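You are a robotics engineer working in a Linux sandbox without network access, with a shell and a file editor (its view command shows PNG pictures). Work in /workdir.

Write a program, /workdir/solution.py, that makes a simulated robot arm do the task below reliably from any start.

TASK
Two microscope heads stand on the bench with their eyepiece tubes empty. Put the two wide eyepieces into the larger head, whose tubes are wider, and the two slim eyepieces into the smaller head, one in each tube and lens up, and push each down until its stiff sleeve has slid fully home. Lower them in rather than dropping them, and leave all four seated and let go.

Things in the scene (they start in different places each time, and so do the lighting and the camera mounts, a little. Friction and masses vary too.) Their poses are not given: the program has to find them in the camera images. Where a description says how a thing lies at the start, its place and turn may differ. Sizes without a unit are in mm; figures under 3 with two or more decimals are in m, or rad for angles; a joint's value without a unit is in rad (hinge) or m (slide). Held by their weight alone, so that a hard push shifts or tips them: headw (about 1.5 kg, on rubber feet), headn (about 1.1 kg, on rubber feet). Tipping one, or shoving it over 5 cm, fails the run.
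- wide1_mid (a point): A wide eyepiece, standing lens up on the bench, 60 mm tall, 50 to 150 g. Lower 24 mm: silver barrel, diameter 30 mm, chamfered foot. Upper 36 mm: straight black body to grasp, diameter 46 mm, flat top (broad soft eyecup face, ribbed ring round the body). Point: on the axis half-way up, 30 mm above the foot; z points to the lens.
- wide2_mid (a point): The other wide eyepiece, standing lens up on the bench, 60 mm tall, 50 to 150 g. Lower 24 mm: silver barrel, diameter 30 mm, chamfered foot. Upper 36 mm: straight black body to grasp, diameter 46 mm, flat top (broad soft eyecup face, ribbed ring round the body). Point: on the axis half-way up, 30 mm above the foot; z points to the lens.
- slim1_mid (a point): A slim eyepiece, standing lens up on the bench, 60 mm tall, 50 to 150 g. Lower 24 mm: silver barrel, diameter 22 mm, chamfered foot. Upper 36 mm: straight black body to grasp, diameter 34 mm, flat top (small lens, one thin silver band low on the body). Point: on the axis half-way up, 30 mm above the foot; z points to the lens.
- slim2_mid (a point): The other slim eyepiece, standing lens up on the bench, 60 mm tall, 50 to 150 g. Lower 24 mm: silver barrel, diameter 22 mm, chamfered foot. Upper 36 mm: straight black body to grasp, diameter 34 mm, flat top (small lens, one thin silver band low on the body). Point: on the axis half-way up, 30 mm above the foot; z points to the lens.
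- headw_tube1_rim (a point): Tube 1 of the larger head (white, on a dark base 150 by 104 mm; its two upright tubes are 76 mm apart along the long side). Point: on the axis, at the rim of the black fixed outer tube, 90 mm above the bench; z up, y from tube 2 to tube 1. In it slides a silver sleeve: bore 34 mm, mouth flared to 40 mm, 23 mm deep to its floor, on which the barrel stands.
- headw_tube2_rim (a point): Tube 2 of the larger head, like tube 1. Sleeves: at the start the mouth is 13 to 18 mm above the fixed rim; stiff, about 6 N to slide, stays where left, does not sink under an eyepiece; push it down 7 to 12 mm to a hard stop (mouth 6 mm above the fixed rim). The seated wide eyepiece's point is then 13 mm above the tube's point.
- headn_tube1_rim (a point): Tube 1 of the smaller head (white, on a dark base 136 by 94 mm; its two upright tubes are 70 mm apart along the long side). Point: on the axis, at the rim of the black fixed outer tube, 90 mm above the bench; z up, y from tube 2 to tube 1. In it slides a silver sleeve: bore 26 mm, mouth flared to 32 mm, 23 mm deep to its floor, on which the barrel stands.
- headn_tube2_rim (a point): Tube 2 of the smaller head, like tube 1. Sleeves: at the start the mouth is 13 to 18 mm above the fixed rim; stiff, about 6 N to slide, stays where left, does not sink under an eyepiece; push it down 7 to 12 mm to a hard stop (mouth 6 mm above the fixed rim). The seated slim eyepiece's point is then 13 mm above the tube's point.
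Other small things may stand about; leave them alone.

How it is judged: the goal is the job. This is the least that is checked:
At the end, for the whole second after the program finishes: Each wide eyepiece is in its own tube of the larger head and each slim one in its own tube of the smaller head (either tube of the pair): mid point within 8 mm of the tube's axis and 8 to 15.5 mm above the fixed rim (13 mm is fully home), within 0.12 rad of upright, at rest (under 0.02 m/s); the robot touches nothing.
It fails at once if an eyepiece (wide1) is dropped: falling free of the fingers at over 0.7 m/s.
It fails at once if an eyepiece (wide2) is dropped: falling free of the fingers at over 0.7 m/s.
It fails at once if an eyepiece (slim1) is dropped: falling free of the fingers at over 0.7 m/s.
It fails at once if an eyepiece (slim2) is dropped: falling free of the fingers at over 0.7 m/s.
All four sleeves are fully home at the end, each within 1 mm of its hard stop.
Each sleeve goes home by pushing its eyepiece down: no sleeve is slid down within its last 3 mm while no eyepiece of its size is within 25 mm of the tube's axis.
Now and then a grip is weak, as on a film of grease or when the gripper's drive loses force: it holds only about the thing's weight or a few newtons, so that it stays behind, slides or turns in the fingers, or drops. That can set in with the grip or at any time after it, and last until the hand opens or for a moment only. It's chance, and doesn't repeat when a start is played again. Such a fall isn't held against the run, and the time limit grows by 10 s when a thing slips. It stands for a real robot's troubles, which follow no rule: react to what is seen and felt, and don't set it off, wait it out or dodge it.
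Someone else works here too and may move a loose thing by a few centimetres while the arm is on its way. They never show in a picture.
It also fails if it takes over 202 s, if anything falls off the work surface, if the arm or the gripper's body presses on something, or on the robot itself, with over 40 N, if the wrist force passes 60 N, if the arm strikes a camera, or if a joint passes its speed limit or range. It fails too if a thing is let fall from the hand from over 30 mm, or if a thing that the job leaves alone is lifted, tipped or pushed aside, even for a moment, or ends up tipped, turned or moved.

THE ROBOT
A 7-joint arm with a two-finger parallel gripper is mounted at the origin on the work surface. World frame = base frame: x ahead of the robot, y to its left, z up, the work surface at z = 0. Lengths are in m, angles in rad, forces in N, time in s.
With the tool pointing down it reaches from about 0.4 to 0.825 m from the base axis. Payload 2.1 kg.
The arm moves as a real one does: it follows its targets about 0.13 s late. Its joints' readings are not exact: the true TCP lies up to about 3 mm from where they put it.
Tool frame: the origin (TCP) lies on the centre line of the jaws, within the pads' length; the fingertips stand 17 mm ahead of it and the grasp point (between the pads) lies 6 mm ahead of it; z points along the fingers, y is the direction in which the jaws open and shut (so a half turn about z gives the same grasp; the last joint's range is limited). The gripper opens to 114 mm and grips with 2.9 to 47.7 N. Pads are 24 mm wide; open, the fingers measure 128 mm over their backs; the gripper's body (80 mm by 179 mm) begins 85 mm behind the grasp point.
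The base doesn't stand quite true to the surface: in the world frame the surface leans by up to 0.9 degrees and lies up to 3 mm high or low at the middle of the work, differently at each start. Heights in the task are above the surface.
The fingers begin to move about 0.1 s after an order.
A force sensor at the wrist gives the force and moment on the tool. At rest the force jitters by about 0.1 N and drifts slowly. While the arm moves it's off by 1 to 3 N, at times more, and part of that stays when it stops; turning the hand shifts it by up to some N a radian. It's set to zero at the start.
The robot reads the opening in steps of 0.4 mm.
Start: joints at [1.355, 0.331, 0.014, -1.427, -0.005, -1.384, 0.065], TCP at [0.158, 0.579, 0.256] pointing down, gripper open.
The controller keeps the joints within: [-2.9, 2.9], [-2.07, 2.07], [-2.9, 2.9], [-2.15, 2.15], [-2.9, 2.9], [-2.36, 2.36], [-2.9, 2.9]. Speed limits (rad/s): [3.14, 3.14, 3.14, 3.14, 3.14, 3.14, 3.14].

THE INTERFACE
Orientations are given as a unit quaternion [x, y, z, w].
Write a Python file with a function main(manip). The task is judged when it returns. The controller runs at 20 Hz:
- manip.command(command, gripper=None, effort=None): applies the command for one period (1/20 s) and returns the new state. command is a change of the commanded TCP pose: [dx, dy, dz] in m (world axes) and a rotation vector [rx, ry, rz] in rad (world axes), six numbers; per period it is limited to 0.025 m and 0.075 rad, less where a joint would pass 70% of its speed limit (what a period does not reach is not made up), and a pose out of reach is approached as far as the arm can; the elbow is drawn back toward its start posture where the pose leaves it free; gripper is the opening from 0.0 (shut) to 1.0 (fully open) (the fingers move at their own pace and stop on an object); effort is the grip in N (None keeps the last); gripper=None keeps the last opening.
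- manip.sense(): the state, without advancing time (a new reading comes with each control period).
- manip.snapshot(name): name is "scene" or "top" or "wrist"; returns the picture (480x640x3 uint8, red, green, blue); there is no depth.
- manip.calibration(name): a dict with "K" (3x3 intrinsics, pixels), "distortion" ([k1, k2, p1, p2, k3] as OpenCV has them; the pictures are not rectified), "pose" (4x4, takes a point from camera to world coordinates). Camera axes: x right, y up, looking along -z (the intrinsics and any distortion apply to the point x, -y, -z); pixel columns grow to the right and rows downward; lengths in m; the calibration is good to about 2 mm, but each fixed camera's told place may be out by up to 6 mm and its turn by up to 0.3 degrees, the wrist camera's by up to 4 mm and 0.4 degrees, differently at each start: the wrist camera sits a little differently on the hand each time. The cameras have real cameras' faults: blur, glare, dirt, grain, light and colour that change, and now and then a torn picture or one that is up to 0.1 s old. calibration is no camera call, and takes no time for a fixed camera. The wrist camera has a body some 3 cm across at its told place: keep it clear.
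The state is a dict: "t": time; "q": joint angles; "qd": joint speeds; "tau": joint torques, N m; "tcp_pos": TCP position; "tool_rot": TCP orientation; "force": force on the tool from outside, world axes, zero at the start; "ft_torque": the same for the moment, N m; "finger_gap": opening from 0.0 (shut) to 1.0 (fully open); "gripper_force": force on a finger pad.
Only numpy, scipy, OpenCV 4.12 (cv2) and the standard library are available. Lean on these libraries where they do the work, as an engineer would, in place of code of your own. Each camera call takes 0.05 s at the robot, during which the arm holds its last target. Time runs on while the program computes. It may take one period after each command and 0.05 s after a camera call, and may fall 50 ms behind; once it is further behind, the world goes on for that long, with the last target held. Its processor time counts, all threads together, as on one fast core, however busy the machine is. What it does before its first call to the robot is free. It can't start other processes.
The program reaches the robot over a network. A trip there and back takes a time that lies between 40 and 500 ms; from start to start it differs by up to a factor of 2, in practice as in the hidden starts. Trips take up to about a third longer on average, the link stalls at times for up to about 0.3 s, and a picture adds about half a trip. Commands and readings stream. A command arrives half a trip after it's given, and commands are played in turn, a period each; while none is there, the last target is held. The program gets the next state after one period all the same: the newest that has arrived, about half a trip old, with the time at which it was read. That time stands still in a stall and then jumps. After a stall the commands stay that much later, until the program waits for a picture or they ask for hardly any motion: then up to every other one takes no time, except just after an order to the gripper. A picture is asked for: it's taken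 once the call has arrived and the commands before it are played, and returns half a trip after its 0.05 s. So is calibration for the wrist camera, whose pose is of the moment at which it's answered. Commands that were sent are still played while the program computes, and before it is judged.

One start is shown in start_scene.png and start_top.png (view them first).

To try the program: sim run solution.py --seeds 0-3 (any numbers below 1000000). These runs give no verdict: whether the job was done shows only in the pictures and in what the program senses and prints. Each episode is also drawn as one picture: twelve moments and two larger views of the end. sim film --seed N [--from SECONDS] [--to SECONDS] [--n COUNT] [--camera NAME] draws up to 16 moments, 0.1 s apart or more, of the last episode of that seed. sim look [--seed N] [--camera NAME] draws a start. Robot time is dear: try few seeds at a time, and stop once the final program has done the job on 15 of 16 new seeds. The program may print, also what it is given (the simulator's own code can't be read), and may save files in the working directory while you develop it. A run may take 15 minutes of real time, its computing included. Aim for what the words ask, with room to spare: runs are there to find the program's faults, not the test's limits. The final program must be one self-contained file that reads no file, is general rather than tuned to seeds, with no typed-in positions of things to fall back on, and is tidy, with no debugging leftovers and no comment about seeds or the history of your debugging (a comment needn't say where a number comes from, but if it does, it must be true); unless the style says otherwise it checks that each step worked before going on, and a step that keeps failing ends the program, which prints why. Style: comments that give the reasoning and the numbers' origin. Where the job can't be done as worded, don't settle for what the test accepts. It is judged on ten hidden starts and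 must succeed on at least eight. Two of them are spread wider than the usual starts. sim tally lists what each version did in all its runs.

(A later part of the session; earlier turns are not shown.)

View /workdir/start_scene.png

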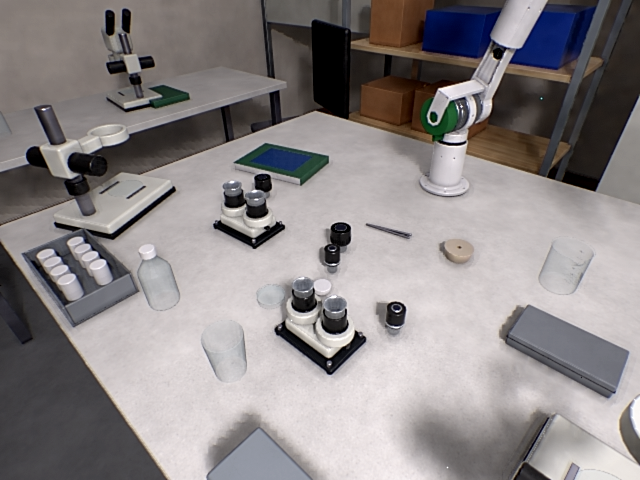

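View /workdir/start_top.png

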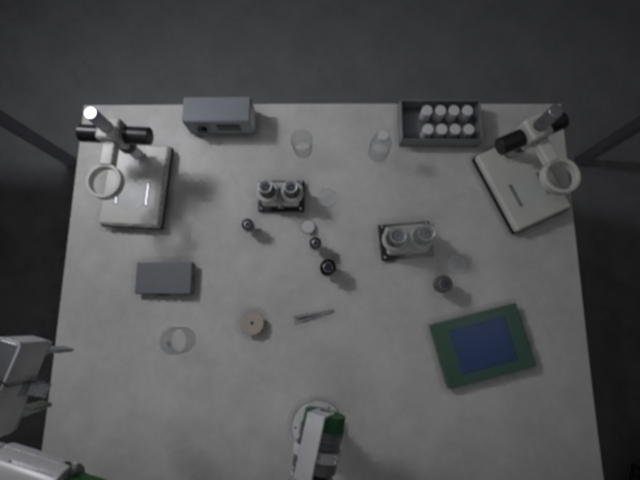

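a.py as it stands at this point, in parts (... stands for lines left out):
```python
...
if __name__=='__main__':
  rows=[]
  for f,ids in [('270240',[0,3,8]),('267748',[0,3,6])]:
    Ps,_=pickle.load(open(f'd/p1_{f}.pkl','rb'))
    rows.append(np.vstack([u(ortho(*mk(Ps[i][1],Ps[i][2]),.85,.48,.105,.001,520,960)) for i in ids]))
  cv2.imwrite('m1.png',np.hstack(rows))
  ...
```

```bash
cd /workdir; cat > b.py <<'E'
from a import *
from scipy.optimize import least_squares
from scipy.spatial.transform import Rotation as R
from scipy.ndimage import gaussian_filter1d, maximum_filter
def kern(r,w,k):
    n=int(r+3*w); y,x=np.mgrid[-n:n+1,-n:n+1]; g=np.exp(-.5*((np.hypot(x,y)-r)/w)**2); g/=g.sum(); a=k*np.arctan2(y,x)
    return (g*np.cos(a)).astype('f'),(g*np.sin(a)).astype('f')
def ridge(O,r):
    G=cv2.GaussianBlur(O,(0,0),.7)
    xx,yy,xy=[-cv2.Sobel(G,-1,*o,scale=.25) for o in((2,0),(0,2),(1,1))]
    c,s=xx-yy,2*xy; m=np.hypot(c,s); w=(xx+yy>0)/(m+.02)
    kc,ks=kern(r,.7,2); return cv2.filter2D(c*w,-1,kc)+cv2.filter2D(s*w,-1,ks)
def edge(O,r):
    G=cv2.GaussianBlur(O,(0,0),.7)
    x,y=[cv2.Sobel(G,-1,*o,scale=.125) for o in((1,0),(0,1))]; w=1/(np.hypot(x,y)+.04)
    kc,ks=kern(r,.7,1); return cv2.filter2D(x*w,-1,kc)+cv2.filter2D(y*w,-1,ks)
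def samp(L,P,X):
    u=X@P[:,:3].T+P[:,3]; u=(u[...,:2]/u[...,2:]).astype('f'); return cv2.remap(L,u,None,cv2.INTER_CUBIC)
def fit(L,P,c,r):
    a=np.arange(64)*2*np.pi/64; d=np.c_[np.cos(a),np.sin(a),0*a]; c=np.array(c)
    for span in(.0025,.0015):
        o=np.arange(-.006,.00601,.0001)
        pr=-gaussian_filter1d(samp(L,P,c+d[:,None]*(r+o)[None,:,None]),7,axis=1,order=2)*100
        pr[:,abs(o)>span]=-9; k=pr.argmax(1); ok=(abs(o[k])<span-.00015)
        pts=(c+d*(r+o[k])[:,None])[ok,:2]
        f=least_squares(lambda v:np.linalg.norm(pts-v[:2],axis=1)-v[2],[*c[:2],r],loss='cauchy',f_scale=.0003,x_scale=.001)
        c[:2]=f.x[:2]; r=f.x[2]
    return c,r,(abs(f.fun)<.0005).sum()/64
for f in ['270240','267748']:
  Ps,_=pickle.load(open(f'd/p1_{f}.pkl','rb')); obs=[];T=[]
  for vi,(n,im,c,s) in enumerate(Ps[2:]):
    L,P=mk(im,c)
    for nm,z,r,ro,dz in[('W',.06,.0135,.023,0),('S',.06,.008,.017,0),('TW',.105,.021,.017,.023),('TS',.105,.017,.013,.023)]:
        O=ortho(L,P,.85,.48,z,.001,520,960); A=ridge(O,r*1e3); B=edge(ortho(L,P,.85,.48,z-dz,.001,520,960),ro*1e3); S=(A+B)/2
        ii=np.argwhere((S==maximum_filter(S,21))&(S>.28))
        for i,j in ii:
            p,rr,q=fit(L,P,[.85-i*.001,.48-j*.001,z],r)
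            print(vi,nm,p[:2],'A %.2f B %.2f r %.2f q %.2f'%(A[i,j],B[i,j],rr*1e3,q))
            if A[i,j]>.3 and B[i,j]>.2 and q>.6:
                for k,t in enumerate(T):
                    if t[0]==nm and np.linalg.norm(t[1]-p)<.02: break
                else: T.append((nm,p)); k=len(T)-1
                obs.append((k,c['pose'],np.linalg.inv(c['pose'])[:3]@np.r_[p,1],rr,vi))
  def res(v,full=False):
    out=[]
    for k,C,pc,rr,vi in obs:
        q=R.from_rotvec(v[3:6]).apply(np.linalg.inv(C)[:3]@np.r_[v[6+3*k:9+3*k],1]-v[:3])
        e=(q-pc*q[2]/pc[2])[:2]*1e3; out+=list(e)
        if full: print(T[k][0],k,vi,e,'r %.2f'%(rr*q[2]/pc[2]*1e3))
    return np.r_[out,v[:3]/.002*.3,v[3:6]/.004*.3]
  x=least_squares(res,np.r_[np.zeros(6),np.concatenate([t[1] for t in T])],loss='soft_l1',x_scale=.001).x
  obs.sort(key=lambda o:o[0]);res(x,True);print(x.reshape(-1,3))
E
python3 b.py
```

```text
0 W [0.6485 0.1634] A 0.41 B 0.29 r 14.29 q 0.48
0 W [0.6247 0.022 ] A 0.26 B 0.42 r 13.56 q 0.42
0 W [ 0.6177 -0.0063] A 0.35 B 0.32 r 14.52 q 0.42
0 W [0.6146 0.0884] A 0.42 B 0.36 r 13.99 q 0.45
0 W [ 0.6029 -0.0385] A 0.28 B 0.50 r 14.04 q 0.33
0 W [0.5772 0.2818] A 0.83 B 0.87 r 13.45 q 1.00
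0 W [0.5315 0.2175] A 0.71 B 0.85 r 13.19 q 0.98
0 W [0.5242 0.0667] A 0.41 B 0.45 r 15.46 q 0.86
0 S [0.6742 0.4395] A 0.30 B 0.26 r 7.48 q 0.48
0 S [0.6432 0.1621] A 0.21 B 0.70 r 8.86 q 0.45
0 S [0.6221 0.017 ] A 0.31 B 0.49 r 8.13 q 0.42
0 S [0.6162 0.0838] A 0.02 B 0.69 r 9.78 q 0.44
0 S [0.6083 0.2096] A 0.22 B 0.45 r 7.24 q 0.34
0 S [ 0.6062 -0.0338] A 0.31 B 0.46 r 8.49 q 0.36
0 S [0.5828 0.2829] A 0.27 B 0.41 r 8.11 q 0.45
0 S [0.5709 0.2801] A 0.21 B 0.45 r 7.17 q 0.50
0 S [0.5611 0.0064] A 0.44 B 0.24 r 7.78 q 0.48
0 S [0.5266 0.221 ] A 0.24 B 0.42 r 7.48 q 0.48
0 S [ 0.4676 -0.0634] A 0.33 B 0.32 r 7.32 q 0.52
0 TW [0.6451 0.179 ] A 0.36 B 0.33 r 20.50 q 0.28
0 TW [0.6405 0.1668] A 0.73 B 0.58 r 21.87 q 0.72
0 TW [0.6211 0.0291] A 0.13 B 0.52 r 21.02 q 0.38
0 TW [0.6133 0.0896] A 0.15 B 0.68 r 20.28 q 0.34
0 TW [0.6096 0.1156] A 0.36 B 0.28 r 20.61 q 0.34
0 TW [ 0.6   -0.008] A 0.43 B 0.16 r 20.10 q 0.64
0 TW [ 0.5996 -0.0158] A 0.10 B 0.52 r 19.60 q 0.20
0 TW [0.5777 0.2782] A 0.72 B 0.07 r 19.88 q 0.77
0 TW [0.5387 0.2214] A 0.43 B 0.46 r 21.76 q 0.64
0 TS [0.6394 0.1685] A 0.69 B 0.24 r 16.83 q 0.66
0 TS [0.6085 0.0935] A 0.39 B 0.36 r 17.35 q 0.55
0 TS [ 0.6002 -0.0116] A 0.22 B 0.38 r 16.32 q 0.48
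0 TS [0.5823 0.2771] A 0.43 B 0.27 r 16.19 q 0.44
0 TS [0.5737 0.2762] A 0.48 B 0.25 r 16.04 q 0.48
0 TS [0.5429 0.2246] A 0.32 B 0.38 r 16.86 q 0.41
0 TS [ 0.4758 -0.0378] A 0.23 B 0.35 r 15.76 q 0.45
0 TS [ 0.4709 -0.0575] A 0.05 B 0.54 r 20.07 q 0.14
1 W [0.649  0.1888] A 0.16 B 0.70 r 13.98 q 0.34
1 W [0.6158 0.1067] A 0.44 B 0.45 r 13.61 q 0.48
1 W [ 0.6181 -0.1097] A 0.16 B 0.72 r 13.15 q 0.34
1 W [0.6137 0.0949] A 0.32 B 0.53 r 13.91 q 0.31
1 W [ 0.6032 -0.0416] A 0.39 B 0.71 r 14.98 q 0.64
1 W [0.5773 0.2865] A 0.85 B 0.87 r 13.82 q 0.98
1 W [0.5771 0.2677] A 0.04 B 0.54 r 14.07 q 0.31
1 W [0.5312 0.2209] A 0.86 B 0.86 r 13.64 q 0.95
1 W [0.5249 0.0421] A 0.39 B 0.44 r 13.87 q 0.45
1 W [ 0.4589 -0.0958] A 0.29 B 0.48 r 12.86 q 0.41
1 S [0.644  0.1838] A 0.01 B 0.66 r 7.79 q 0.44
1 S [0.6364 0.0517] A 0.38 B 0.26 r 7.76 q 0.50
1 S [0.6325 0.0706] A 0.31 B 0.28 r 7.91 q 0.50
1 S [0.6293 0.003 ] A 0.26 B 0.45 r 7.34 q 0.34
1 S [ 0.6185 -0.1213] A 0.24 B 0.62 r 8.37 q 0.62
1 S [0.6142 0.1017] A 0.21 B 0.81 r 9.00 q 0.31
1 S [ 0.6046 -0.0476] A 0.26 B 0.69 r 9.21 q 0.47
1 S [0.5833 0.2891] A 0.25 B 0.36 r 7.77 q 0.48
1 S [0.562  0.0802] A 0.44 B 0.26 r 7.54 q 0.50
1 S [ 0.5606 -0.0138] A 0.33 B 0.24 r 7.64 q 0.52
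1 S [0.5279 0.2163] A 0.28 B 0.39 r 8.11 q 0.41
1 S [ 0.4534 -0.0945] A 0.82 B 0.71 r 7.74 q 0.94
1 S [0.3854 0.3422] A 0.22 B 0.34 r 8.46 q 0.34
1 S [0.3822 0.3315] A 0.23 B 0.35 r 7.73 q 0.45
1 TW [0.6426 0.1737] A 0.19 B 0.69 r 19.67 q 0.30
1 TW [0.6121 0.0973] A 0.74 B 0.76 r 21.92 q 0.84
1 TW [ 0.6117 -0.0926] A 0.65 B 0.29 r 20.04 q 0.73
1 TW [0.6076 0.0853] A 0.40 B 0.24 r 19.86 q 0.28
1 TW [ 0.6    -0.0321] A 0.56 B 0.27 r 20.67 q 0.64
1 TW [0.5778 0.2569] A 0.84 B -0.11 r 20.52 q 0.77
1 TW [0.5782 0.2412] A 0.44 B 0.34 r 20.72 q 0.41
1 TW [0.5402 0.1871] A 0.47 B 0.31 r 20.52 q 0.50
1 TW [0.5372 0.1998] A 0.78 B 0.08 r 20.03 q 0.75
1 TW [0.5282 0.0351] A 0.26 B 0.35 r 20.58 q 0.36
1 TW [ 0.4614 -0.0876] A 0.09 B 0.66 r 21.66 q 0.34
1 TS [0.639  0.1731] A 0.24 B 0.46 r 17.87 q 0.42
1 TS [0.6282 0.0552] A 0.20 B 0.41 r 16.98 q 0.36
1 TS [0.6278 0.0011] A 0.05 B 0.52 r 16.43 q 0.47
1 TS [ 0.6218 -0.0929] A 0.29 B 0.30 r 16.82 q 0.34
1 TS [ 0.6151 -0.1072] A 0.74 B 0.15 r 17.40 q 0.86
1 TS [0.6102 0.0926] A 0.78 B 0.14 r 17.24 q 0.64
1 TS [ 0.6083 -0.0931] A 0.30 B 0.26 r 16.96 q 0.36
1 TS [ 0.6018 -0.0387] A 0.74 B 0.77 r 17.48 q 0.91
1 TS [0.5799 0.2628] A 0.49 B 0.28 r 17.40 q 0.38
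1 TS [0.5786 0.2303] A 0.15 B 0.42 r 16.65 q 0.42
1 TS [0.5781 0.2461] A 0.25 B 0.43 r 17.57 q 0.45
1 TS [0.5739 0.0709] A 0.26 B 0.56 r 16.72 q 0.41
1 TS [0.5405 0.2021] A 0.48 B 0.33 r 16.38 q 0.48
1 TS [0.5326 0.0319] A 0.34 B 0.30 r 15.83 q 0.55
1 TS [ 0.4687 -0.0806] A 0.52 B 0.41 r 15.60 q 0.80
2 W [0.6224 0.0341] A 0.28 B 0.40 r 13.26 q 0.41
2 W [ 0.6163 -0.1028] A 0.26 B 0.59 r 14.89 q 0.66
2 W [ 0.6021 -0.0262] A 0.53 B 0.44 r 13.02 q 0.48
2 W [ 0.6018 -0.0391] A 0.16 B 0.74 r 14.19 q 0.36
2 W [ 0.5449 -0.3485] A 0.35 B 0.48 r 13.26 q 0.41
2 W [0.5224 0.0226] A 0.38 B 0.38 r 15.46 q 0.98
2 W [ 0.4571 -0.0928] A 0.39 B 0.42 r 13.25 q 0.39
2 S [ 0.6733 -0.4478] A 0.26 B 0.32 r 7.78 q 0.39
2 S [0.6187 0.0415] A 0.28 B 0.39 r 7.84 q 0.47
2 S [ 0.618  -0.0968] A 0.33 B 0.72 r 9.07 q 0.44
2 S [ 0.6044 -0.0189] A 0.05 B 0.71 r 6.66 q 0.33
2 S [ 0.601  -0.0302] A 0.25 B 0.58 r 8.39 q 0.31
2 S [ 0.6011 -0.0461] A 0.28 B 0.31 r 8.42 q 0.38
2 S [ 0.5921 -0.4707] A 0.21 B 0.35 r 6.36 q 0.48
2 S [ 0.5805 -0.146 ] A 0.29 B 0.28 r 7.40 q 0.59
2 S [0.5789 0.0573] A 0.38 B 0.27 r 7.68 q 0.50
2 S [ 0.5407 -0.3521] A 0.83 B 0.72 r 7.76 q 0.92
2 S [ 0.4516 -0.094 ] A 0.88 B 0.81 r 8.03 q 0.92
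2 TW [ 0.6149 -0.1041] A 0.37 B 0.53 r 20.61 q 0.27
2 TW [ 0.6115 -0.1161] A 0.56 B 0.27 r 20.59 q 0.69
2 TW [ 0.6011 -0.0267] A 0.07 B 0.78 r 21.10 q 0.30
2 TW [ 0.6007 -0.0416] A 0.49 B 0.28 r 21.06 q 0.39
2 TW [ 0.5993 -0.0541] A 0.67 B 0.28 r 20.53 q 0.70
2 TW [0.5744 0.0361] A 0.17 B 0.55 r 20.65 q 0.45
2 TW [ 0.5433 -0.3418] A 0.09 B 0.69 r 21.44 q 0.30
2 TW [ 0.5298 -0.0031] A 0.25 B 0.43 r 20.46 q 0.44
2 TW [ 0.4589 -0.0985] A 0.06 B 0.75 r 21.21 q 0.31
2 TS [0.6308 0.0186] A 0.08 B 0.52 r 16.46 q 0.34
2 TS [ 0.6141 -0.1078] A 0.66 B 0.74 r 17.83 q 0.70
2 TS [ 0.6108 -0.1206] A 0.31 B 0.28 r 16.63 q 0.34
2 TS [ 0.6092 -0.0514] A 0.28 B 0.28 r 17.35 q 0.33
2 TS [ 0.6011 -0.0376] A 0.78 B 0.12 r 17.95 q 0.84
2 TS [ 0.598  -0.0571] A 0.21 B 0.36 r 17.36 q 0.38
2 TS [ 0.5871 -0.1441] A 0.13 B 0.58 r 16.79 q 0.38
2 TS [0.5752 0.0433] A 0.19 B 0.40 r 18.19 q 0.44
2 TS [ 0.5456 -0.3338] A 0.57 B 0.44 r 15.55 q 0.88
2 TS [ 0.5324 -0.0163] A 0.37 B 0.30 r 16.12 q 0.55
2 TS [ 0.467  -0.1056] A 0.61 B 0.46 r 15.56 q 0.95
2 TS [ 0.3841 -0.1133] A 0.10 B 0.46 r 15.79 q 0.38
3 W [ 0.611 -0.099] A 0.59 B 0.32 r 13.27 q 0.52
3 W [ 0.6002 -0.0391] A 0.17 B 0.62 r 13.41 q 0.34
3 W [ 0.5951 -0.0178] A 0.39 B 0.41 r 13.93 q 0.33
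3 W [ 0.5461 -0.346 ] A 0.28 B 0.40 r 13.36 q 0.45
3 W [0.5308 0.0156] A 0.40 B 0.23 r 14.93 q 1.00
3 W [ 0.3773 -0.039 ] A 0.33 B 0.26 r 13.01 q 0.28
3 S [ 0.6117 -0.0938] A 0.28 B 0.50 r 8.10 q 0.41
3 S [ 0.601  -0.0509] A 0.19 B 0.38 r 8.60 q 0.45
3 S [ 0.5971 -0.0242] A 0.16 B 0.44 r 8.06 q 0.42
3 S [ 0.556  -0.3261] A 0.22 B 0.40 r 7.39 q 0.44
3 S [ 0.5413 -0.3489] A 0.81 B 0.50 r 7.78 q 0.94
3 S [ 0.4875 -0.1136] A 0.21 B 0.35 r 7.08 q 0.53
3 S [ 0.3744 -0.035 ] A 0.54 B 0.28 r 7.83 q 0.61
3 S [0.3732 0.0592] A 0.42 B 0.33 r 8.32 q 0.47
3 S [0.3727 0.0475] A 0.25 B 0.36 r 7.91 q 0.45
3 TW [ 0.616  -0.1167] A 0.51 B 0.38 r 19.50 q 0.67
3 TW [ 0.6101 -0.1001] A 0.18 B 0.68 r 22.27 q 0.36
3 TW [ 0.6047 -0.0589] A 0.49 B 0.35 r 19.36 q 0.73
3 TW [ 0.5962 -0.0232] A -0.03 B 0.77 r 20.35 q 0.31
3 TW [ 0.5622 -0.315 ] A 0.34 B 0.35 r 21.08 q 0.34
3 TW [ 0.5498 -0.3337] A 0.02 B 0.60 r 21.04 q 0.30
3 TS [ 0.6168 -0.1185] A 0.38 B 0.25 r 17.93 q 0.50
3 TS [ 0.6132 -0.1071] A 0.72 B 0.52 r 17.84 q 0.81
3 TS [ 0.6063 -0.0559] A 0.27 B 0.45 r 17.22 q 0.39
3 TS [ 0.5997 -0.0371] A 0.74 B -0.03 r 17.46 q 0.72
3 TS [ 0.5623 -0.3104] A 0.33 B 0.52 r 16.70 q 0.41
4 W [ 0.6139 -0.1069] A 0.28 B 0.52 r 13.57 q 0.34
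4 W [0.6125 0.0936] A 0.24 B 0.44 r 13.48 q 0.39
4 W [0.6089 0.1183] A 0.21 B 0.36 r 12.84 q 0.47
4 W [ 0.6005 -0.0384] A 0.35 B 0.55 r 13.93 q 0.36
4 W [0.5322 0.029 ] A 0.39 B 0.28 r 15.12 q 1.00
4 W [ 0.4561 -0.0988] A 0.40 B 0.26 r 12.90 q 0.53
4 W [ 0.4541 -0.0901] A 0.34 B 0.31 r 13.07 q 0.38
4 S [0.6412 0.0404] A 0.37 B 0.30 r 8.36 q 0.58
4 S [0.6118 0.0888] A 0.18 B 0.46 r 8.61 q 0.52
4 S [ 0.6094 -0.1161] A 0.16 B 0.59 r 8.50 q 0.36
4 S [ 0.5926 -0.0322] A 0.21 B 0.55 r 8.33 q 0.41
4 S [ 0.4781 -0.0082] A 0.24 B 0.39 r 6.96 q 0.50
4 S [ 0.478  -0.0962] A 0.24 B 0.43 r 7.20 q 0.44
4 S [ 0.4523 -0.0951] A 0.81 B 0.68 r 8.06 q 0.83
4 S [0.373  0.1602] A 0.41 B 0.30 r 8.03 q 0.50
4 S [0.374  0.0655] A 0.53 B 0.27 r 8.00 q 0.61
4 S [0.3723 0.148 ] A 0.30 B 0.33 r 8.05 q 0.66
4 TW [0.6352 0.0339] A 0.09 B 0.48 r 20.53 q 0.33
4 TW [ 0.6178 -0.1051] A 0.43 B 0.41 r 21.37 q 0.50
4 TW [0.6157 0.076 ] A 0.38 B 0.44 r 21.19 q 0.45
4 TW [ 0.5972 -0.0342] A 0.26 B 0.68 r 20.17 q 0.38
4 TW [ 0.4885 -0.0893] A 0.29 B 0.32 r 20.56 q 0.41
4 TW [ 0.4706 -0.0933] A 0.04 B 0.65 r 21.15 q 0.31
4 TS [0.6355 0.0253] A 0.11 B 0.49 r 16.77 q 0.47
4 TS [ 0.6146 -0.1082] A 0.68 B 0.81 r 17.59 q 0.89
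4 TS [0.614  0.0737] A 0.36 B 0.40 r 18.44 q 0.58
4 TS [ 0.6009 -0.0391] A 0.60 B 0.86 r 17.96 q 0.66
4 TS [0.5825 0.0478] A 0.06 B 0.55 r 17.43 q 0.25
4 TS [ 0.483  -0.0914] A 0.41 B 0.48 r 14.88 q 0.66
5 W [0.6445 0.1853] A 0.44 B 0.28 r 13.64 q 0.44
5 W [ 0.6134 -0.1109] A 0.03 B 0.76 r 13.95 q 0.34
5 W [ 0.6106 -0.1258] A 0.39 B 0.50 r 14.30 q 0.38
5 W [0.6063 0.1117] A 0.14 B 0.64 r 13.04 q 0.33
5 W [ 0.6019 -0.0385] A 0.23 B 0.64 r 13.19 q 0.41
5 W [0.5319 0.0437] A 0.37 B 0.33 r 15.23 q 1.00
5 W [0.5276 0.2228] A 0.86 B 0.65 r 14.02 q 0.97
5 W [ 0.4521 -0.0894] A 0.36 B 0.29 r 12.82 q 0.44
5 S [0.6464 0.1541] A 0.23 B 0.37 r 8.15 q 0.45
5 S [0.6396 0.1914] A -0.06 B 0.66 r 8.02 q 0.41
5 S [0.634  0.1535] A 0.12 B 0.44 r 8.73 q 0.47
5 S [0.6333 0.0712] A 0.35 B 0.26 r 9.37 q 0.52
5 S [0.6319 0.0026] A 0.25 B 0.40 r 8.83 q 0.50
5 S [ 0.6224 -0.0783] A 0.19 B 0.38 r 7.98 q 0.42
5 S [0.6073 0.1057] A -0.13 B 0.79 r 9.56 q 0.34
5 S [ 0.6071 -0.1211] A 0.33 B 0.33 r 8.77 q 0.45
5 S [ 0.5955 -0.0499] A 0.22 B 0.48 r 8.54 q 0.55
5 S [0.5437 0.1868] A 0.31 B 0.28 r 7.16 q 0.56
5 S [0.5212 0.2211] A 0.25 B 0.37 r 7.81 q 0.48
5 S [0.4776 0.0911] A 0.23 B 0.35 r 7.74 q 0.58
5 S [ 0.4762 -0.0791] A 0.24 B 0.43 r 8.03 q 0.44
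5 S [ 0.4523 -0.0947] A 0.78 B 0.52 r 7.98 q 0.77
5 S [0.3729 0.2603] A 0.39 B 0.29 r 8.01 q 0.55
5 S [0.374  0.1655] A 0.50 B 0.25 r 8.00 q 0.61
5 S [0.3723 0.2481] A 0.26 B 0.34 r 8.12 q 0.56
5 TW [0.6385 0.1695] A 0.57 B 0.14 r 21.78 q 0.64
5 TW [0.6376 0.1456] A 0.27 B 0.44 r 20.79 q 0.41
5 TW [ 0.6172 -0.0867] A 0.58 B 0.30 r 19.73 q 0.58
5 TW [0.615  0.0864] A 0.43 B 0.19 r 21.46 q 0.44
5 TW [0.6105 0.0977] A 0.57 B 0.71 r 22.06 q 0.83
5 TW [ 0.6055 -0.0285] A 0.55 B 0.27 r 19.57 q 0.70
5 TW [0.5489 0.1837] A 0.38 B 0.48 r 20.83 q 0.36
5 TW [ 0.4893 -0.0718] A 0.30 B 0.46 r 21.33 q 0.36
5 TW [ 0.4686 -0.0822] A 0.06 B 0.64 r 20.99 q 0.33
5 TS [0.6374 0.1477] A 0.25 B 0.37 r 16.83 q 0.44
5 TS [0.6356 0.0539] A 0.17 B 0.51 r 17.02 q 0.30
5 TS [0.6362 0.1761] A 0.13 B 0.45 r 17.06 q 0.34
5 TS [ 0.6297 -0.0032] A 0.14 B 0.55 r 16.05 q 0.30
5 TS [ 0.621  -0.0883] A 0.22 B 0.46 r 15.69 q 0.33
5 TS [0.615  0.1006] A 0.39 B 0.27 r 16.88 q 0.52
5 TS [ 0.6146 -0.1067] A 0.54 B 0.37 r 17.23 q 0.77
5 TS [ 0.6072 -0.0256] A 0.35 B 0.27 r 16.64 q 0.36
5 TS [ 0.6008 -0.0386] A 0.42 B 0.65 r 17.62 q 0.86
5 TS [0.555  0.1713] A 0.32 B 0.35 r 16.98 q 0.56
5 TS [0.5506 0.1877] A 0.33 B 0.38 r 17.03 q 0.30
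5 TS [ 0.484  -0.0742] A 0.44 B 0.60 r 15.71 q 0.42
6 W [0.643  0.1771] A 0.20 B 0.59 r 13.82 q 0.42
6 W [0.6411 0.1622] A 0.23 B 0.43 r 13.55 q 0.39
6 W [0.6328 0.0132] A 0.24 B 0.38 r 13.70 q 0.36
6 W [0.6057 0.0907] A 0.18 B 0.51 r 13.24 q 0.41
6 W [ 0.6021 -0.0372] A 0.23 B 0.55 r 13.54 q 0.38
6 W [ 0.5965 -0.0637] A 0.37 B 0.38 r 13.72 q 0.42
6 W [0.576  0.2854] A 0.88 B 0.88 r 14.08 q 1.00
6 W [0.5339 0.0575] A 0.46 B 0.37 r 15.02 q 0.91
6 W [0.5299 0.2195] A 0.81 B 0.87 r 13.61 q 1.00
6 S [0.6423 0.0646] A 0.39 B 0.30 r 7.14 q 0.53
6 S [0.6415 0.1704] A -0.09 B 0.73 r 9.07 q 0.42
6 S [0.6356 0.0111] A 0.26 B 0.48 r 7.94 q 0.41
6 S [0.6094 0.0959] A 0.02 B 0.56 r 9.30 q 0.53
6 S [ 0.6008 -0.0316] A 0.19 B 0.48 r 8.67 q 0.42
6 S [ 0.5939 -0.0586] A 0.38 B 0.31 r 8.41 q 0.55
6 S [0.5873 0.2561] A 0.27 B 0.31 r 9.05 q 0.64
6 S [ 0.5829 -0.0152] A 0.31 B 0.26 r 8.68 q 0.53
6 S [0.5712 0.289 ] A 0.27 B 0.34 r 8.43 q 0.44
6 S [0.5241 0.2197] A 0.24 B 0.41 r 8.29 q 0.47
6 S [ 0.4852 -0.0943] A 0.28 B 0.30 r 8.45 q 0.41
6 S [0.4776 0.1918] A 0.21 B 0.39 r 7.05 q 0.45
6 S [0.373  0.3601] A 0.46 B 0.30 r 7.91 q 0.50
6 S [0.374  0.2653] A 0.56 B 0.26 r 7.85 q 0.67
6 S [0.3724 0.3469] A 0.25 B 0.34 r 8.02 q 0.45
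6 S [0.3721 0.3252] A 0.27 B 0.29 r 8.40 q 0.42
6 TW [0.6404 0.1673] A 0.57 B 0.81 r 21.74 q 0.84
6 TW [0.6283 0.0207] A 0.17 B 0.52 r 20.91 q 0.28
6 TW [0.6126 0.0965] A 0.55 B 0.81 r 21.60 q 0.80
6 TW [ 0.6071 -0.0155] A 0.46 B 0.42 r 21.54 q 0.36
6 TW [ 0.6033 -0.0336] A 0.15 B 0.46 r 21.28 q 0.31
6 TW [0.5863 0.256 ] A 0.51 B 0.33 r 22.02 q 0.36
6 TW [0.5478 0.2038] A 0.66 B 0.22 r 19.76 q 0.89
6 TS [0.6399 0.1642] A 0.77 B -0.00 r 16.11 q 0.67
6 TS [0.631  0.0208] A 0.07 B 0.63 r 16.14 q 0.28
6 TS [0.6158 0.0993] A 0.55 B 0.26 r 17.47 q 0.53
6 TS [ 0.6062 -0.0198] A 0.43 B 0.38 r 17.46 q 0.33
6 TS [ 0.6027 -0.0391] A 0.38 B 0.34 r 17.41 q 0.59
6 TS [0.5836 0.2609] A 0.32 B 0.31 r 17.01 q 0.42
6 TS [0.5442 0.2039] A 0.35 B 0.32 r 16.37 q 0.39
7 W [0.6425 0.1582] A 0.13 B 0.46 r 12.69 q 0.59
7 W [0.611  0.0844] A 0.29 B 0.44 r 13.30 q 0.50
7 W [0.5761 0.2829] A 0.87 B 0.89 r 13.66 q 1.00
7 W [0.5343 0.0727] A 0.51 B 0.28 r 14.92 q 0.80
7 W [0.5303 0.2176] A 0.73 B 0.86 r 13.44 q 1.00
7 S [0.6429 0.1119] A 0.17 B 0.40 r 8.12 q 0.59
7 S [0.6425 0.161 ] A -0.12 B 0.71 r 8.10 q 0.28
7 S [0.6377 0.036 ] A 0.29 B 0.41 r 8.65 q 0.36
7 S [0.6112 0.2111] A 0.23 B 0.37 r 8.67 q 0.45
7 S [0.6094 0.0796] A -0.01 B 0.67 r 8.59 q 0.39
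7 S [0.5819 0.2829] A 0.27 B 0.39 r 8.35 q 0.42
7 S [0.5315 0.2122] A 0.26 B 0.39 r 8.09 q 0.47
7 S [0.4775 0.291 ] A 0.21 B 0.35 r 7.64 q 0.47
7 S [0.3727 0.4596] A 0.44 B 0.31 r 8.32 q 0.44
7 S [0.374  0.3653] A 0.56 B 0.27 r 7.87 q 0.67
7 S [0.3723 0.4473] A 0.28 B 0.32 r 8.12 q 0.52
7 S [0.3722 0.4244] A 0.30 B 0.28 r 8.60 q 0.42
7 TW [0.6408 0.1858] A 0.34 B 0.28 r 21.33 q 0.36
7 TW [0.6404 0.1673] A 0.58 B 0.75 r 21.67 q 0.84
7 TW [0.6174 0.112 ] A 0.30 B 0.32 r 21.28 q 0.36
7 TW [0.6129 0.0971] A 0.59 B 0.33 r 21.33 q 0.73
7 TW [0.5852 0.2738] A 0.64 B 0.23 r 18.89 q 0.80
7 TW [0.5465 0.2197] A 0.47 B 0.28 r 18.98 q 0.42
7 TS [0.6404 0.1692] A 0.73 B 0.16 r 16.67 q 0.78
7 TS [0.6137 0.1016] A 0.63 B 0.11 r 16.73 q 0.47
7 TS [0.6098 0.1206] A 0.21 B 0.38 r 15.98 q 0.42
7 TS [0.5836 0.2715] A 0.38 B 0.33 r 16.76 q 0.45
7 TS [0.5466 0.2174] A 0.38 B 0.33 r 17.48 q 0.52
7 TS [0.4777 0.0457] A 0.19 B 0.37 r 16.87 q 0.36
8 W [0.6511 0.1608] A 0.35 B 0.40 r 13.63 q 0.47
8 W [0.6178 0.0776] A 0.32 B 0.31 r 13.69 q 0.36
8 W [ 0.6039 -0.0403] A 0.18 B 0.48 r 13.08 q 0.25
8 W [0.5782 0.2813] A 0.77 B 0.64 r 13.44 q 1.00
8 W [0.5323 0.2163] A 0.69 B 0.85 r 13.23 q 1.00
8 W [0.5208 0.0718] A 0.49 B 0.37 r 14.98 q 0.91
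8 S [0.655  0.1579] A 0.02 B 0.70 r 9.21 q 0.47
< truncated lines 302-582 >
...0.18 B 0.39 r 21.28 q 0.42
2 TW [ 0.5677 -0.1872] A 0.24 B 0.46 r 21.11 q 0.42
2 TW [ 0.5306 -0.3454] A 0.38 B 0.43 r 20.15 q 0.47
2 TW [ 0.5285 -0.3576] A 0.06 B 0.70 r 21.30 q 0.31
2 TW [0.4248 0.0936] A -0.02 B 0.58 r 21.75 q 0.19
2 TS [ 0.6671 -0.1518] A 0.17 B 0.53 r 16.39 q 0.31
2 TS [ 0.6453 -0.0866] A 0.32 B 0.58 r 16.49 q 0.34
2 TS [ 0.6361 -0.1043] A 0.18 B 0.45 r 17.44 q 0.44
2 TS [ 0.6287 -0.1906] A 0.20 B 0.46 r 17.32 q 0.53
2 TS [ 0.5869 -0.1103] A 0.22 B 0.41 r 17.16 q 0.31
2 TS [ 0.5317 -0.3505] A 0.56 B 0.52 r 15.28 q 0.80
2 TS [ 0.5217 -0.0426] A 0.34 B 0.23 r 17.12 q 0.39
2 TS [ 0.3887 -0.1126] A 0.19 B 0.45 r 17.17 q 0.41
3 W [ 0.6733 -0.1533] A 0.25 B 0.80 r 14.52 q 0.45
3 W [ 0.6403 -0.0727] A 0.27 B 0.80 r 13.13 q 0.50
3 W [ 0.5603 -0.186 ] A 0.62 B 0.85 r 12.93 q 1.00
3 W [ 0.5357 -0.3488] A 0.36 B 0.29 r 13.61 q 0.48
3 W [ 0.5329 -0.0246] A 0.51 B 0.40 r 14.68 q 0.94
3 W [ 0.5241 -0.3637] A 0.31 B 0.45 r 13.12 q 0.42
3 S [ 0.6672 -0.1564] A 0.06 B 0.69 r 7.96 q 0.39
3 S [ 0.64   -0.0782] A -0.00 B 0.85 r 7.98 q 0.69
3 S [ 0.6314 -0.1963] A 0.27 B 0.34 r 8.48 q 0.55
3 S [ 0.5598 -0.1812] A 0.18 B 0.46 r 8.50 q 0.44
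3 S [ 0.5384 -0.344 ] A 0.22 B 0.48 r 8.22 q 0.45
3 S [ 0.5254 -0.3694] A 0.76 B 0.63 r 7.71 q 0.98
3 S [ 0.3911 -0.0493] A 0.16 B 0.42 r 7.36 q 0.38
3 TW [ 0.6669 -0.1575] A 0.69 B 0.91 r 21.09 q 0.67
3 TW [ 0.639  -0.0853] A 0.46 B 0.64 r 21.04 q 0.45
3 TW [ 0.6364 -0.1035] A 0.43 B 0.36 r 20.69 q 0.52
3 TW [ 0.5781 -0.1861] A 0.32 B 0.45 r 21.06 q 0.36
3 TW [ 0.5414 -0.3297] A 0.33 B 0.47 r 21.24 q 0.39
3 TW [ 0.5357 -0.3497] A 0.05 B 0.65 r 20.71 q 0.31
3 TS [ 0.6632 -0.1596] A 0.78 B -0.01 r 16.42 q 0.62
3 TS [ 0.6443 -0.0866] A 0.30 B 0.53 r 16.67 q 0.39
3 TS [ 0.6358 -0.1068] A 0.23 B 0.44 r 17.48 q 0.38
3 TS [ 0.6307 -0.1863] A 0.12 B 0.46 r 17.04 q 0.33
3 TS [ 0.583  -0.1843] A 0.23 B 0.35 r 17.41 q 0.39
3 TS [ 0.5716 -0.1797] A 0.30 B 0.32 r 15.55 q 0.38
3 TS [ 0.5461 -0.0535] A 0.40 B 0.18 r 16.85 q 0.44
3 TS [ 0.5434 -0.3348] A 0.40 B 0.64 r 15.98 q 0.42
3 TS [ 0.5333 -0.3528] A -0.02 B 0.62 r 16.58 q 0.38
3 TS [ 0.51   -0.1176] A 0.14 B 0.45 r 16.81 q 0.23
3 TS [ 0.4721 -0.1028] A 0.07 B 0.51 r 17.25 q 0.42
4 W [ 0.6747 -0.1733] A 0.22 B 0.77 r 14.16 q 0.34
4 W [ 0.6523 -0.1456] A 0.21 B 0.38 r 13.77 q 0.36
4 W [ 0.6462 -0.0913] A 0.20 B 0.76 r 13.71 q 0.50
4 W [ 0.5618 -0.1864] A 0.62 B 0.73 r 12.94 q 1.00
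4 W [ 0.5343 -0.0099] A 0.42 B 0.28 r 14.69 q 0.88
4 W [0.4842 0.1405] A 0.39 B 0.22 r 13.29 q 0.45
4 W [ 0.4671 -0.2486] A 0.19 B 0.37 r 13.62 q 0.50
4 W [0.43   0.1205] A 0.26 B 0.43 r 13.56 q 0.34
4 S [ 0.6726 -0.1677] A -0.07 B 0.89 r 9.45 q 0.56
4 S [ 0.6516 -0.0939] A 0.28 B 0.42 r 7.85 q 0.42
4 S [ 0.6378 -0.0869] A 0.20 B 0.50 r 7.98 q 0.48
4 S [ 0.5878 -0.17  ] A 0.19 B 0.39 r 8.10 q 0.31
4 S [ 0.5577 -0.1888] A 0.23 B 0.41 r 8.66 q 0.41
4 S [0.4787 0.1392] A 0.26 B 0.37 r 8.09 q 0.44
4 TW [ 0.6698 -0.1593] A 0.42 B 0.80 r 20.98 q 0.45
4 TW [ 0.662  -0.1427] A 0.37 B 0.39 r 20.97 q 0.48
4 TW [ 0.6409 -0.0867] A 0.55 B 0.90 r 20.91 q 0.89
4 TW [ 0.5741 -0.1672] A 0.45 B 0.32 r 19.71 q 0.70
4 TW [0.4503 0.0973] A 0.28 B 0.38 r 21.11 q 0.31
4 TS [ 0.6734 -0.1564] A 0.33 B 0.58 r 17.10 q 0.39
4 TS [ 0.6434 -0.0849] A 0.32 B 0.45 r 18.21 q 0.36
4 TS [ 0.5844 -0.1583] A 0.15 B 0.45 r 17.69 q 0.30
4 TS [ 0.5084 -0.0165] A 0.10 B 0.50 r 15.68 q 0.28
4 TS [ 0.4719 -0.0041] A 0.10 B 0.57 r 16.87 q 0.31
4 TS [0.4547 0.0933] A 0.34 B 0.43 r 16.23 q 0.41
4 TS [0.4392 0.1109] A 0.08 B 0.72 r 17.36 q 0.39
5 W [ 0.6649 -0.1549] A 0.05 B 0.57 r 13.78 q 0.31
5 W [ 0.6446 -0.1073] A 0.23 B 0.73 r 13.65 q 0.34
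5 W [ 0.5819 -0.1557] A 0.13 B 0.45 r 13.60 q 0.36
5 W [ 0.5618 -0.1848] A 0.33 B 0.28 r 12.44 q 0.78
5 W [0.5351 0.1519] A 0.22 B 0.37 r 13.17 q 0.33
5 W [0.534  0.0059] A 0.56 B 0.40 r 14.84 q 0.84
5 W [0.5177 0.1537] A 0.26 B 0.33 r 12.16 q 0.41
5 W [0.4895 0.2054] A 0.03 B 0.60 r 13.20 q 0.25
5 W [0.4792 0.1564] A 0.36 B 0.25 r 12.93 q 0.44
5 W [0.4719 0.2325] A 0.37 B 0.47 r 13.85 q 0.38
5 S [ 0.6645 -0.0313] A 0.37 B 0.26 r 7.53 q 0.56
5 S [ 0.6405 -0.1008] A 0.00 B 0.85 r 8.49 q 0.34
5 S [0.5429 0.1568] A 0.11 B 0.49 r 8.01 q 0.42
5 S [0.5278 0.002 ] A 0.23 B 0.37 r 8.20 q 0.47
5 S [0.4776 0.1553] A 0.26 B 0.48 r 7.56 q 0.50
5 S [0.4664 0.235 ] A 0.15 B 0.62 r 7.58 q 0.45
5 TW [ 0.6649 -0.1322] A 0.03 B 0.53 r 20.87 q 0.30
5 TW [ 0.6396 -0.0664] A 0.36 B 0.32 r 21.00 q 0.47
5 TW [ 0.6398 -0.0915] A 0.09 B 0.84 r 21.14 q 0.25
5 TW [ 0.5786 -0.139 ] A 0.17 B 0.46 r 21.13 q 0.39
5 TW [0.5436 0.1423] A 0.12 B 0.44 r 21.00 q 0.34
5 TW [0.5026 0.1868] A 0.08 B 0.62 r 20.94 q 0.25
5 TW [0.4803 0.2181] A -0.11 B 0.70 r 19.37 q 0.16
5 TS [ 0.6682 -0.1253] A 0.27 B 0.37 r 16.39 q 0.48
5 TS [ 0.6564 -0.0329] A 0.25 B 0.58 r 16.68 q 0.27
5 TS [ 0.6462 -0.0889] A 0.23 B 0.60 r 16.98 q 0.38
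5 TS [ 0.6393 -0.061 ] A 0.16 B 0.42 r 16.08 q 0.38
5 TS [ 0.6029 -0.0532] A 0.18 B 0.55 r 17.34 q 0.38
5 TS [0.5346 0.1445] A 0.03 B 0.55 r 16.76 q 0.38
5 TS [0.5135 0.1401] A 0.35 B 0.32 r 17.23 q 0.42
5 TS [0.4953 0.1441] A 0.02 B 0.58 r 16.61 q 0.36
5 TS [0.4717 0.0946] A 0.09 B 0.54 r 16.49 q 0.36
5 TS [0.4193 0.0445] A 0.13 B 0.46 r 16.84 q 0.36
6 W [ 0.653  -0.0208] A 0.24 B 0.38 r 12.63 q 0.25
6 W [ 0.6395 -0.0264] A 0.26 B 0.31 r 12.39 q 0.36
6 W [ 0.6103 -0.0388] A 0.27 B 0.37 r 12.95 q 0.42
6 W [ 0.6009 -0.0421] A 0.30 B 0.37 r 13.27 q 0.42
6 W [0.535  0.0223] A 0.57 B 0.47 r 14.74 q 0.88
6 W [0.497  0.2733] A 0.05 B 0.58 r 13.63 q 0.39
6 W [0.4738 0.2977] A 0.26 B 0.39 r 13.69 q 0.41
6 W [0.4672 0.3116] A 0.25 B 0.33 r 13.49 q 0.36
6 W [0.4517 0.3331] A 0.34 B 0.27 r 12.66 q 0.50
6 W [0.4211 0.2745] A 0.29 B 0.28 r 13.70 q 0.44
6 W [0.3992 0.1439] A 0.40 B 0.39 r 12.35 q 0.52
6 S [ 0.6647 -0.0121] A 0.40 B 0.30 r 7.50 q 0.61
6 S [ 0.5958 -0.0396] A 0.28 B 0.33 r 7.97 q 0.44
6 S [0.5499 0.2696] A 0.30 B 0.27 r 7.79 q 0.58
6 S [0.5478 0.1671] A 0.35 B 0.29 r 7.87 q 0.50
6 S [0.5286 0.0213] A 0.24 B 0.37 r 9.03 q 0.41
6 S [0.4758 0.1727] A 0.47 B 0.23 r 7.93 q 0.48
6 S [0.4696 0.3045] A 0.03 B 0.69 r 7.63 q 0.34
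6 S [0.432  0.1416] A 0.22 B 0.40 r 8.35 q 0.42
6 S [0.429  0.2739] A 0.17 B 0.46 r 8.24 q 0.39
6 S [0.4242 0.3302] A 0.13 B 0.48 r 8.84 q 0.45
6 S [0.4025 0.1472] A 0.70 B 0.66 r 7.97 q 0.95
6 S [ 0.3904 -0.0144] A 0.42 B 0.19 r 7.35 q 0.38
6 TW [ 0.6544 -0.0036] A 0.20 B 0.42 r 19.93 q 0.36
6 TW [ 0.6051 -0.0249] A 0.17 B 0.42 r 20.53 q 0.34
6 TW [0.5107 0.2571] A 0.14 B 0.57 r 20.15 q 0.36
6 TW [0.5   0.174] A 0.10 B 0.47 r 21.14 q 0.33
6 TW [0.4834 0.2909] A 0.00 B 0.84 r 21.62 q 0.28
6 TW [0.447 0.14 ] A 0.31 B 0.45 r 20.73 q 0.33
6 TW [0.4419 0.2677] A 0.05 B 0.57 r 21.12 q 0.28
6 TW [0.424  0.1445] A 0.05 B 0.65 r 21.66 q 0.34
6 TS [ 0.6593 -0.0087] A 0.08 B 0.55 r 17.05 q 0.39
6 TS [ 0.6117 -0.023 ] A 0.19 B 0.40 r 17.13 q 0.27
6 TS [0.5515 0.1684] A 0.09 B 0.53 r 16.64 q 0.41
6 TS [0.5476 0.0373] A 0.44 B 0.17 r 16.13 q 0.53
6 TS [0.5117 0.1715] A 0.24 B 0.34 r 17.47 q 0.48
6 TS [0.4839 0.2954] A 0.11 B 0.46 r 17.19 q 0.45
6 TS [0.4714 0.1951] A 0.10 B 0.51 r 16.25 q 0.41
6 TS [0.4614 0.2488] A 0.34 B 0.24 r 17.05 q 0.38
6 TS [0.4547 0.141 ] A 0.35 B 0.43 r 17.23 q 0.42
6 TS [0.4462 0.2584] A 0.11 B 0.53 r 17.08 q 0.27
6 TS [0.4419 0.1432] A 0.45 B 0.62 r 14.94 q 0.69
6 TS [0.4388 0.3115] A 0.08 B 0.56 r 16.68 q 0.44
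6 TS [0.4191 0.0644] A 0.16 B 0.45 r 16.89 q 0.41
6 TS [0.4191 0.0484] A 0.15 B 0.41 r 17.17 q 0.44
7 W [0.5356 0.0382] A 0.57 B 0.49 r 14.65 q 0.86
7 W [0.5038 0.2757] A 0.11 B 0.47 r 13.09 q 0.36
7 W [0.49   0.2023] A -0.04 B 0.69 r 12.83 q 0.30
7 W [0.4777 0.2804] A 0.27 B 0.36 r 14.14 q 0.38
7 W [0.4748 0.2008] A 0.30 B 0.51 r 15.00 q 0.62
7 W [0.3984 0.146 ] A 0.41 B 0.38 r 12.84 q 0.25
7 W [0.3901 0.3007] A 0.39 B 0.39 r 13.12 q 0.83
7 S [0.5498 0.2838] A 0.29 B 0.32 r 8.49 q 0.55
7 S [0.5451 0.1894] A 0.18 B 0.45 r 7.35 q 0.44
7 S [0.5285 0.0389] A 0.25 B 0.34 r 8.25 q 0.38
7 S [0.5064 0.2076] A 0.13 B 0.48 r 9.08 q 0.41
7 S [0.4816 0.1978] A 0.21 B 0.48 r 7.98 q 0.34
7 S [0.467  0.2005] A 0.20 B 0.58 r 8.61 q 0.53
7 S [0.4338 0.1547] A 0.18 B 0.39 r 7.71 q 0.30
7 S [0.422 0.156] A -0.00 B 0.57 r 8.41 q 0.41
7 S [0.4035 0.1467] A 0.75 B 0.66 r 7.97 q 0.97
7 S [0.3901 0.3059] A 0.29 B 0.50 r 8.24 q 0.52
7 S [0.3912 0.2955] A 0.21 B 0.49 r 7.99 q 0.42
7 TW [0.5182 0.2647] A 0.35 B 0.45 r 20.48 q 0.34
7 TW [0.5159 0.2068] A 0.53 B 0.35 r 19.41 q 0.67
7 TW [0.4839 0.2784] A 0.01 B 0.55 r 21.47 q 0.28
7 TW [0.4816 0.2018] A 0.08 B 0.85 r 21.14 q 0.44
7 TW [0.4672 0.0564] A 0.11 B 0.48 r 20.53 q 0.30
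7 TW [0.449  0.1598] A 0.31 B 0.41 r 21.01 q 0.33
7 TW [0.4366 0.2817] A 0.24 B 0.42 r 20.17 q 0.41
7 TW [0.4271 0.1551] A 0.16 B 0.61 r 20.76 q 0.34
7 TS [0.521  0.2633] A 0.38 B 0.31 r 17.09 q 0.44
7 TS [0.5134 0.2108] A 0.18 B 0.50 r 17.42 q 0.19
7 TS [0.5064 0.0956] A 0.08 B 0.50 r 16.81 q 0.30
7 TS [0.4878 0.2042] A 0.05 B 0.80 r 17.29 q 0.34
7 TS [0.4774 0.2347] A 0.07 B 0.60 r 17.69 q 0.42
7 TS [0.476  0.3433] A 0.19 B 0.39 r 16.48 q 0.45
7 TS [0.443  0.1609] A 0.44 B 0.66 r 15.52 q 0.48
7 TS [0.4246 0.0899] A 0.11 B 0.48 r 17.14 q 0.41
8 W [ 0.6415 -0.0007] A 0.34 B 0.26 r 13.33 q 0.33
8 W [ 0.5935 -0.0228] A 0.14 B 0.45 r 13.67 q 0.39
8 W [ 0.5839 -0.0266] A 0.37 B 0.24 r 13.53 q 0.47
8 W [0.5187 0.0357] A 0.53 B 0.45 r 14.59 q 0.78
8 W [0.489 0.276] A 0.44 B 0.42 r 14.47 q 0.64
8 W [0.4891 0.1975] A 0.30 B 0.65 r 13.31 q 0.52
8 W [0.4748 0.1957] A 0.24 B 0.53 r 13.84 q 0.34
8 W [0.4057 0.141 ] A 0.31 B 0.49 r 13.02 q 0.42
8 W [0.3964 0.1453] A 0.38 B 0.41 r 12.64 q 0.53
8 W [0.3877 0.2968] A 0.56 B 0.47 r 13.26 q 1.00
8 S [ 0.7349 -0.0501] A 0.14 B 0.43 r 7.69 q 0.44
8 S [0.7258 0.2566] A 0.22 B 0.38 r 8.86 q 0.41
8 S [ 0.6448 -0.0066] A 0.13 B 0.48 r 7.97 q 0.41
8 S [ 0.5791 -0.024 ] A 0.28 B 0.37 r 9.09 q 0.45
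8 S [0.512  0.0368] A 0.22 B 0.36 r 8.51 q 0.41
8 S [0.4867 0.2824] A 0.15 B 0.70 r 8.53 q 0.33
8 S [0.4793 0.1941] A 0.10 B 0.72 r 7.99 q 0.38
8 S [0.4009 0.1431] A 0.80 B 0.69 r 7.89 q 0.92
8 S [0.3914 0.3   ] A 0.21 B 0.36 r 8.67 q 0.50
8 TW [0.6799 0.0402] A 0.14 B 0.47 r 20.35 q 0.34
8 TW [0.6613 0.0692] A 0.22 B 0.36 r 20.30 q 0.36
8 TW [0.6491 0.084 ] A 0.06 B 0.54 r 20.69 q 0.28
8 TW [0.6183 0.0044] A 0.18 B 0.39 r 21.77 q 0.39
8 TW [0.502  0.2638] A 0.61 B 0.41 r 19.36 q 0.64
8 TW [0.4923 0.2751] A 0.33 B 0.82 r 21.07 q 0.28
8 TW [0.4881 0.1983] A 0.36 B 0.80 r 21.06 q 0.39
8 TW [0.4134 0.2858] A 0.33 B 0.49 r 19.71 q 0.70
8 TW [0.4143 0.1519] A 0.06 B 0.69 r 20.42 q 0.38
8 TS [0.663  0.0604] A 0.29 B 0.30 r 16.63 q 0.41
8 TS [0.6459 0.0854] A 0.13 B 0.55 r 15.91 q 0.27
8 TS [0.6292 0.0124] A 0.12 B 0.49 r 16.00 q 0.38
8 TS [0.5173 0.0683] A 0.43 B 0.16 r 17.07 q 0.39
8 TS [0.4954 0.2698] A 0.64 B 0.81 r 17.43 q 0.88
8 TS [0.4918 0.2005] A 0.69 B 0.81 r 17.17 q 0.91
8 TS [0.4244 0.2829] A 0.16 B 0.47 r 17.50 q 0.44
8 TS [0.4245 0.1583] A 0.40 B 0.52 r 14.83 q 0.77
9 W [0.5321 0.0122] A 0.57 B 0.41 r 14.86 q 0.95
9 W [0.502  0.2703] A 0.00 B 0.66 r 12.61 q 0.33
9 W [0.4948 0.2002] A -0.05 B 0.62 r 12.97 q 0.36
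9 W [0.4904 0.2983] A 0.23 B 0.45 r 13.44 q 0.45
9 W [0.4838 0.2199] A 0.26 B 0.46 r 14.58 q 0.39
9 W [0.4216 0.2663] A 0.22 B 0.37 r 14.04 q 0.45
9 W [0.4063 0.1395] A 0.29 B 0.39 r 12.69 q 0.45
9 S [0.6773 0.3342] A 0.18 B 0.39 r 7.95 q 0.50
9 S [0.6444 0.2717] A 0.11 B 0.50 r 8.31 q 0.34
9 S [0.6385 0.2349] A 0.17 B 0.47 r 7.47 q 0.50
9 S [0.6291 0.2111] A 0.30 B 0.29 r 7.93 q 0.38
9 S [0.544  0.1559] A 0.34 B 0.22 r 7.79 q 0.47
9 S [0.5251 0.155 ] A 0.18 B 0.41 r 7.82 q 0.41
9 S [0.5248 0.0118] A 0.26 B 0.37 r 8.00 q 0.42
9 S [0.4855 0.3111] A 0.15 B 0.53 r 7.03 q 0.44
9 S [0.48   0.2981] A 0.31 B 0.34 r 7.35 q 0.47
9 S [0.4801 0.2248] A 0.16 B 0.73 r 8.58 q 0.38
9 S [0.4765 0.1576] A 0.26 B 0.36 r 8.03 q 0.48
9 S [0.4313 0.1325] A 0.17 B 0.52 r 8.23 q 0.45
9 S [0.4236 0.2599] A 0.19 B 0.48 r 7.66 q 0.36
9 S [0.4073 0.1447] A 0.68 B 0.63 r 7.92 q 0.97
9 TW [0.5421 0.155 ] A 0.21 B 0.46 r 20.65 q 0.38
9 TW [0.5155 0.2389] A 0.49 B 0.07 r 19.63 q 0.64
9 TW [0.5118 0.1806] A 0.44 B 0.41 r 19.72 q 0.69
9 TW [0.5086 0.2499] A 0.16 B 0.56 r 20.74 q 0.33
9 TW [0.4883 0.213 ] A -0.06 B 0.86 r 20.66 q 0.25
9 TW [0.484  0.1507] A 0.10 B 0.46 r 21.28 q 0.39
9 TW [0.4446 0.1296] A 0.32 B 0.44 r 21.30 q 0.38
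9 TW [0.4412 0.1751] A 0.12 B 0.45 r 20.47 q 0.28
9 TW [0.4388 0.2483] A 0.34 B 0.46 r 20.00 q 0.38
9 TW [0.4249 0.1395] A 0.15 B 0.63 r 21.12 q 0.44
9 TS [0.6358 0.2446] A 0.10 B 0.53 r 16.72 q 0.30
9 TS [0.6322 0.228 ] A 0.03 B 0.55 r 15.97 q 0.25
9 TS [0.6318 0.2094] A 0.11 B 0.51 r 15.52 q 0.38
9 TS [0.544  0.1513] A 0.21 B 0.48 r 16.38 q 0.25
9 TS [0.5326 0.1513] A 0.16 B 0.53 r 16.58 q 0.38
9 TS [0.5091 0.1864] A 0.07 B 0.52 r 17.16 q 0.36
9 TS [0.4987 0.1992] A 0.74 B 0.05 r 16.88 q 0.84
9 TS [0.4928 0.1536] A 0.09 B 0.52 r 17.52 q 0.25
9 TS [0.4447 0.1739] A 0.14 B 0.45 r 16.79 q 0.38
9 TS [0.4394 0.1323] A 0.44 B 0.50 r 15.43 q 0.55
9 TS [0.4403 0.242 ] A 0.13 B 0.53 r 16.80 q 0.41
W 0 0 [-1.2073  0.4914] r 17.22
W 0 6 [0.2075 0.1804] r 17.40
W 0 7 [ 0.8295 -0.2176] r 17.30
W 0 8 [-0.3     0.0786] r 17.20
W 0 9 [0.1607 0.0034] r 17.54
W 1 0 [-0.6226  0.3458] r 13.21
W 1 7 [ 0.7855 -0.1491] r 13.02
W 1 8 [-0.1707  0.031 ] r 13.16
S 2 0 [-1.0304  0.6674] r 7.75
S 2 1 [0.3187 0.1013] r 7.69
S 2 6 [0.1418 0.1464] r 7.89
S 2 7 [ 0.5562 -0.2965] r 7.90
S 2 8 [-0.191  -0.0173] r 7.81
S 2 9 [ 0.24   -0.2829] r 7.86
TS 3 0 [-0.0119 -0.0275] r 17.24
TS 3 8 [ 0.0281 -0.005 ] r 16.81
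TS 4 0 [-0.5507  0.267 ] r 17.43
TS 4 1 [ 0.0207 -0.3759] r 17.03
TS 4 8 [ 0.1872 -0.4775] r 17.21
TS 5 0 [-0.0227 -0.0287] r 17.93
TS 5 8 [ 0.0312 -0.0152] r 18.21
W 6 1 [ 0.4938 -1.1011] r 12.86
W 6 2 [0.0289 0.3411] r 12.92
W 6 3 [0.04   0.8006] r 12.97
W 6 4 [-0.9298 -0.28  ] r 13.00
W 6 5 [0.1711 0.0618] r 12.50
W 7 1 [ 0.8069 -0.8032] r 17.50
W 7 4 [-0.5475  0.0782] r 17.38
W 7 5 [-0.1496  0.6548] r 17.55
TW 8 1 [ 0.3089 -0.0178] r 23.02
TW 8 9 [-0.1012 -0.3202] r 23.27
W 9 2 [ 0.4323 -0.1703] r 17.34
W 9 3 [-0.4329  0.1693] r 17.32
S 10 2 [-0.3593 -0.3485] r 7.74
S 10 3 [0.3585 0.3488] r 7.81
TS 11 2 [-0.  0.] r 16.83
TW 12 3 [-0.  0.] r 3.04
TW 13 4 [ 0. -0.] r -4.39
TW 14 4 [-0.  0.] r 39.14
S 15 6 [-0.  0.] r 8.92
TS 16 6 [-0.  0.] r 33.45
W 17 7 [ 0. -0.] r -0.92
TW 18 7 [-0.  0.] r 31.26
W 19 8 [ 0. -0.] r 11.05
TW 20 8 [-0.  0.] r 53.32
TW 21 8 [-0.  0.] r 26.63
[[ 0.003  -0.      0.    ]
 [-0.001   0.0009  0.0032]
 [ 0.5173  0.0006  0.0106]
 [ 0.3923  0.2965  0.0618]
 [ 0.4053  0.144   0.0625]
 [ 0.5005  0.2682  0.1132]
 [ 0.4951  0.1998  0.1046]
 [ 0.4011  0.1416  0.0523]
 [ 0.5611 -0.1893  0.0589]
 [ 0.5166 -0.0004  0.0095]
 [ 0.4942  0.1999  0.0636]
 [ 0.5157  0.0001  0.0102]
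 [ 0.524  -0.3755  0.0566]
 [ 0.5262 -0.3697  0.0687]
 [ 0.639  -0.1774  0.3012]
 [ 0.633  -0.0771  0.3834]
 [ 0.5145 -0.2601 -0.1215]
 [ 0.6702 -0.0414  0.0084]
 [ 0.2042  0.1646 -0.1803]
 [ 0.6442  0.2221  0.352 ]
 [ 0.4439  0.1934 -0.0355]
 [ 0.5048  0.2652  0.125 ]
 [ 0.4373  0.3204 -0.2984]
 [ 0.3722  0.305   0.024 ]]
```

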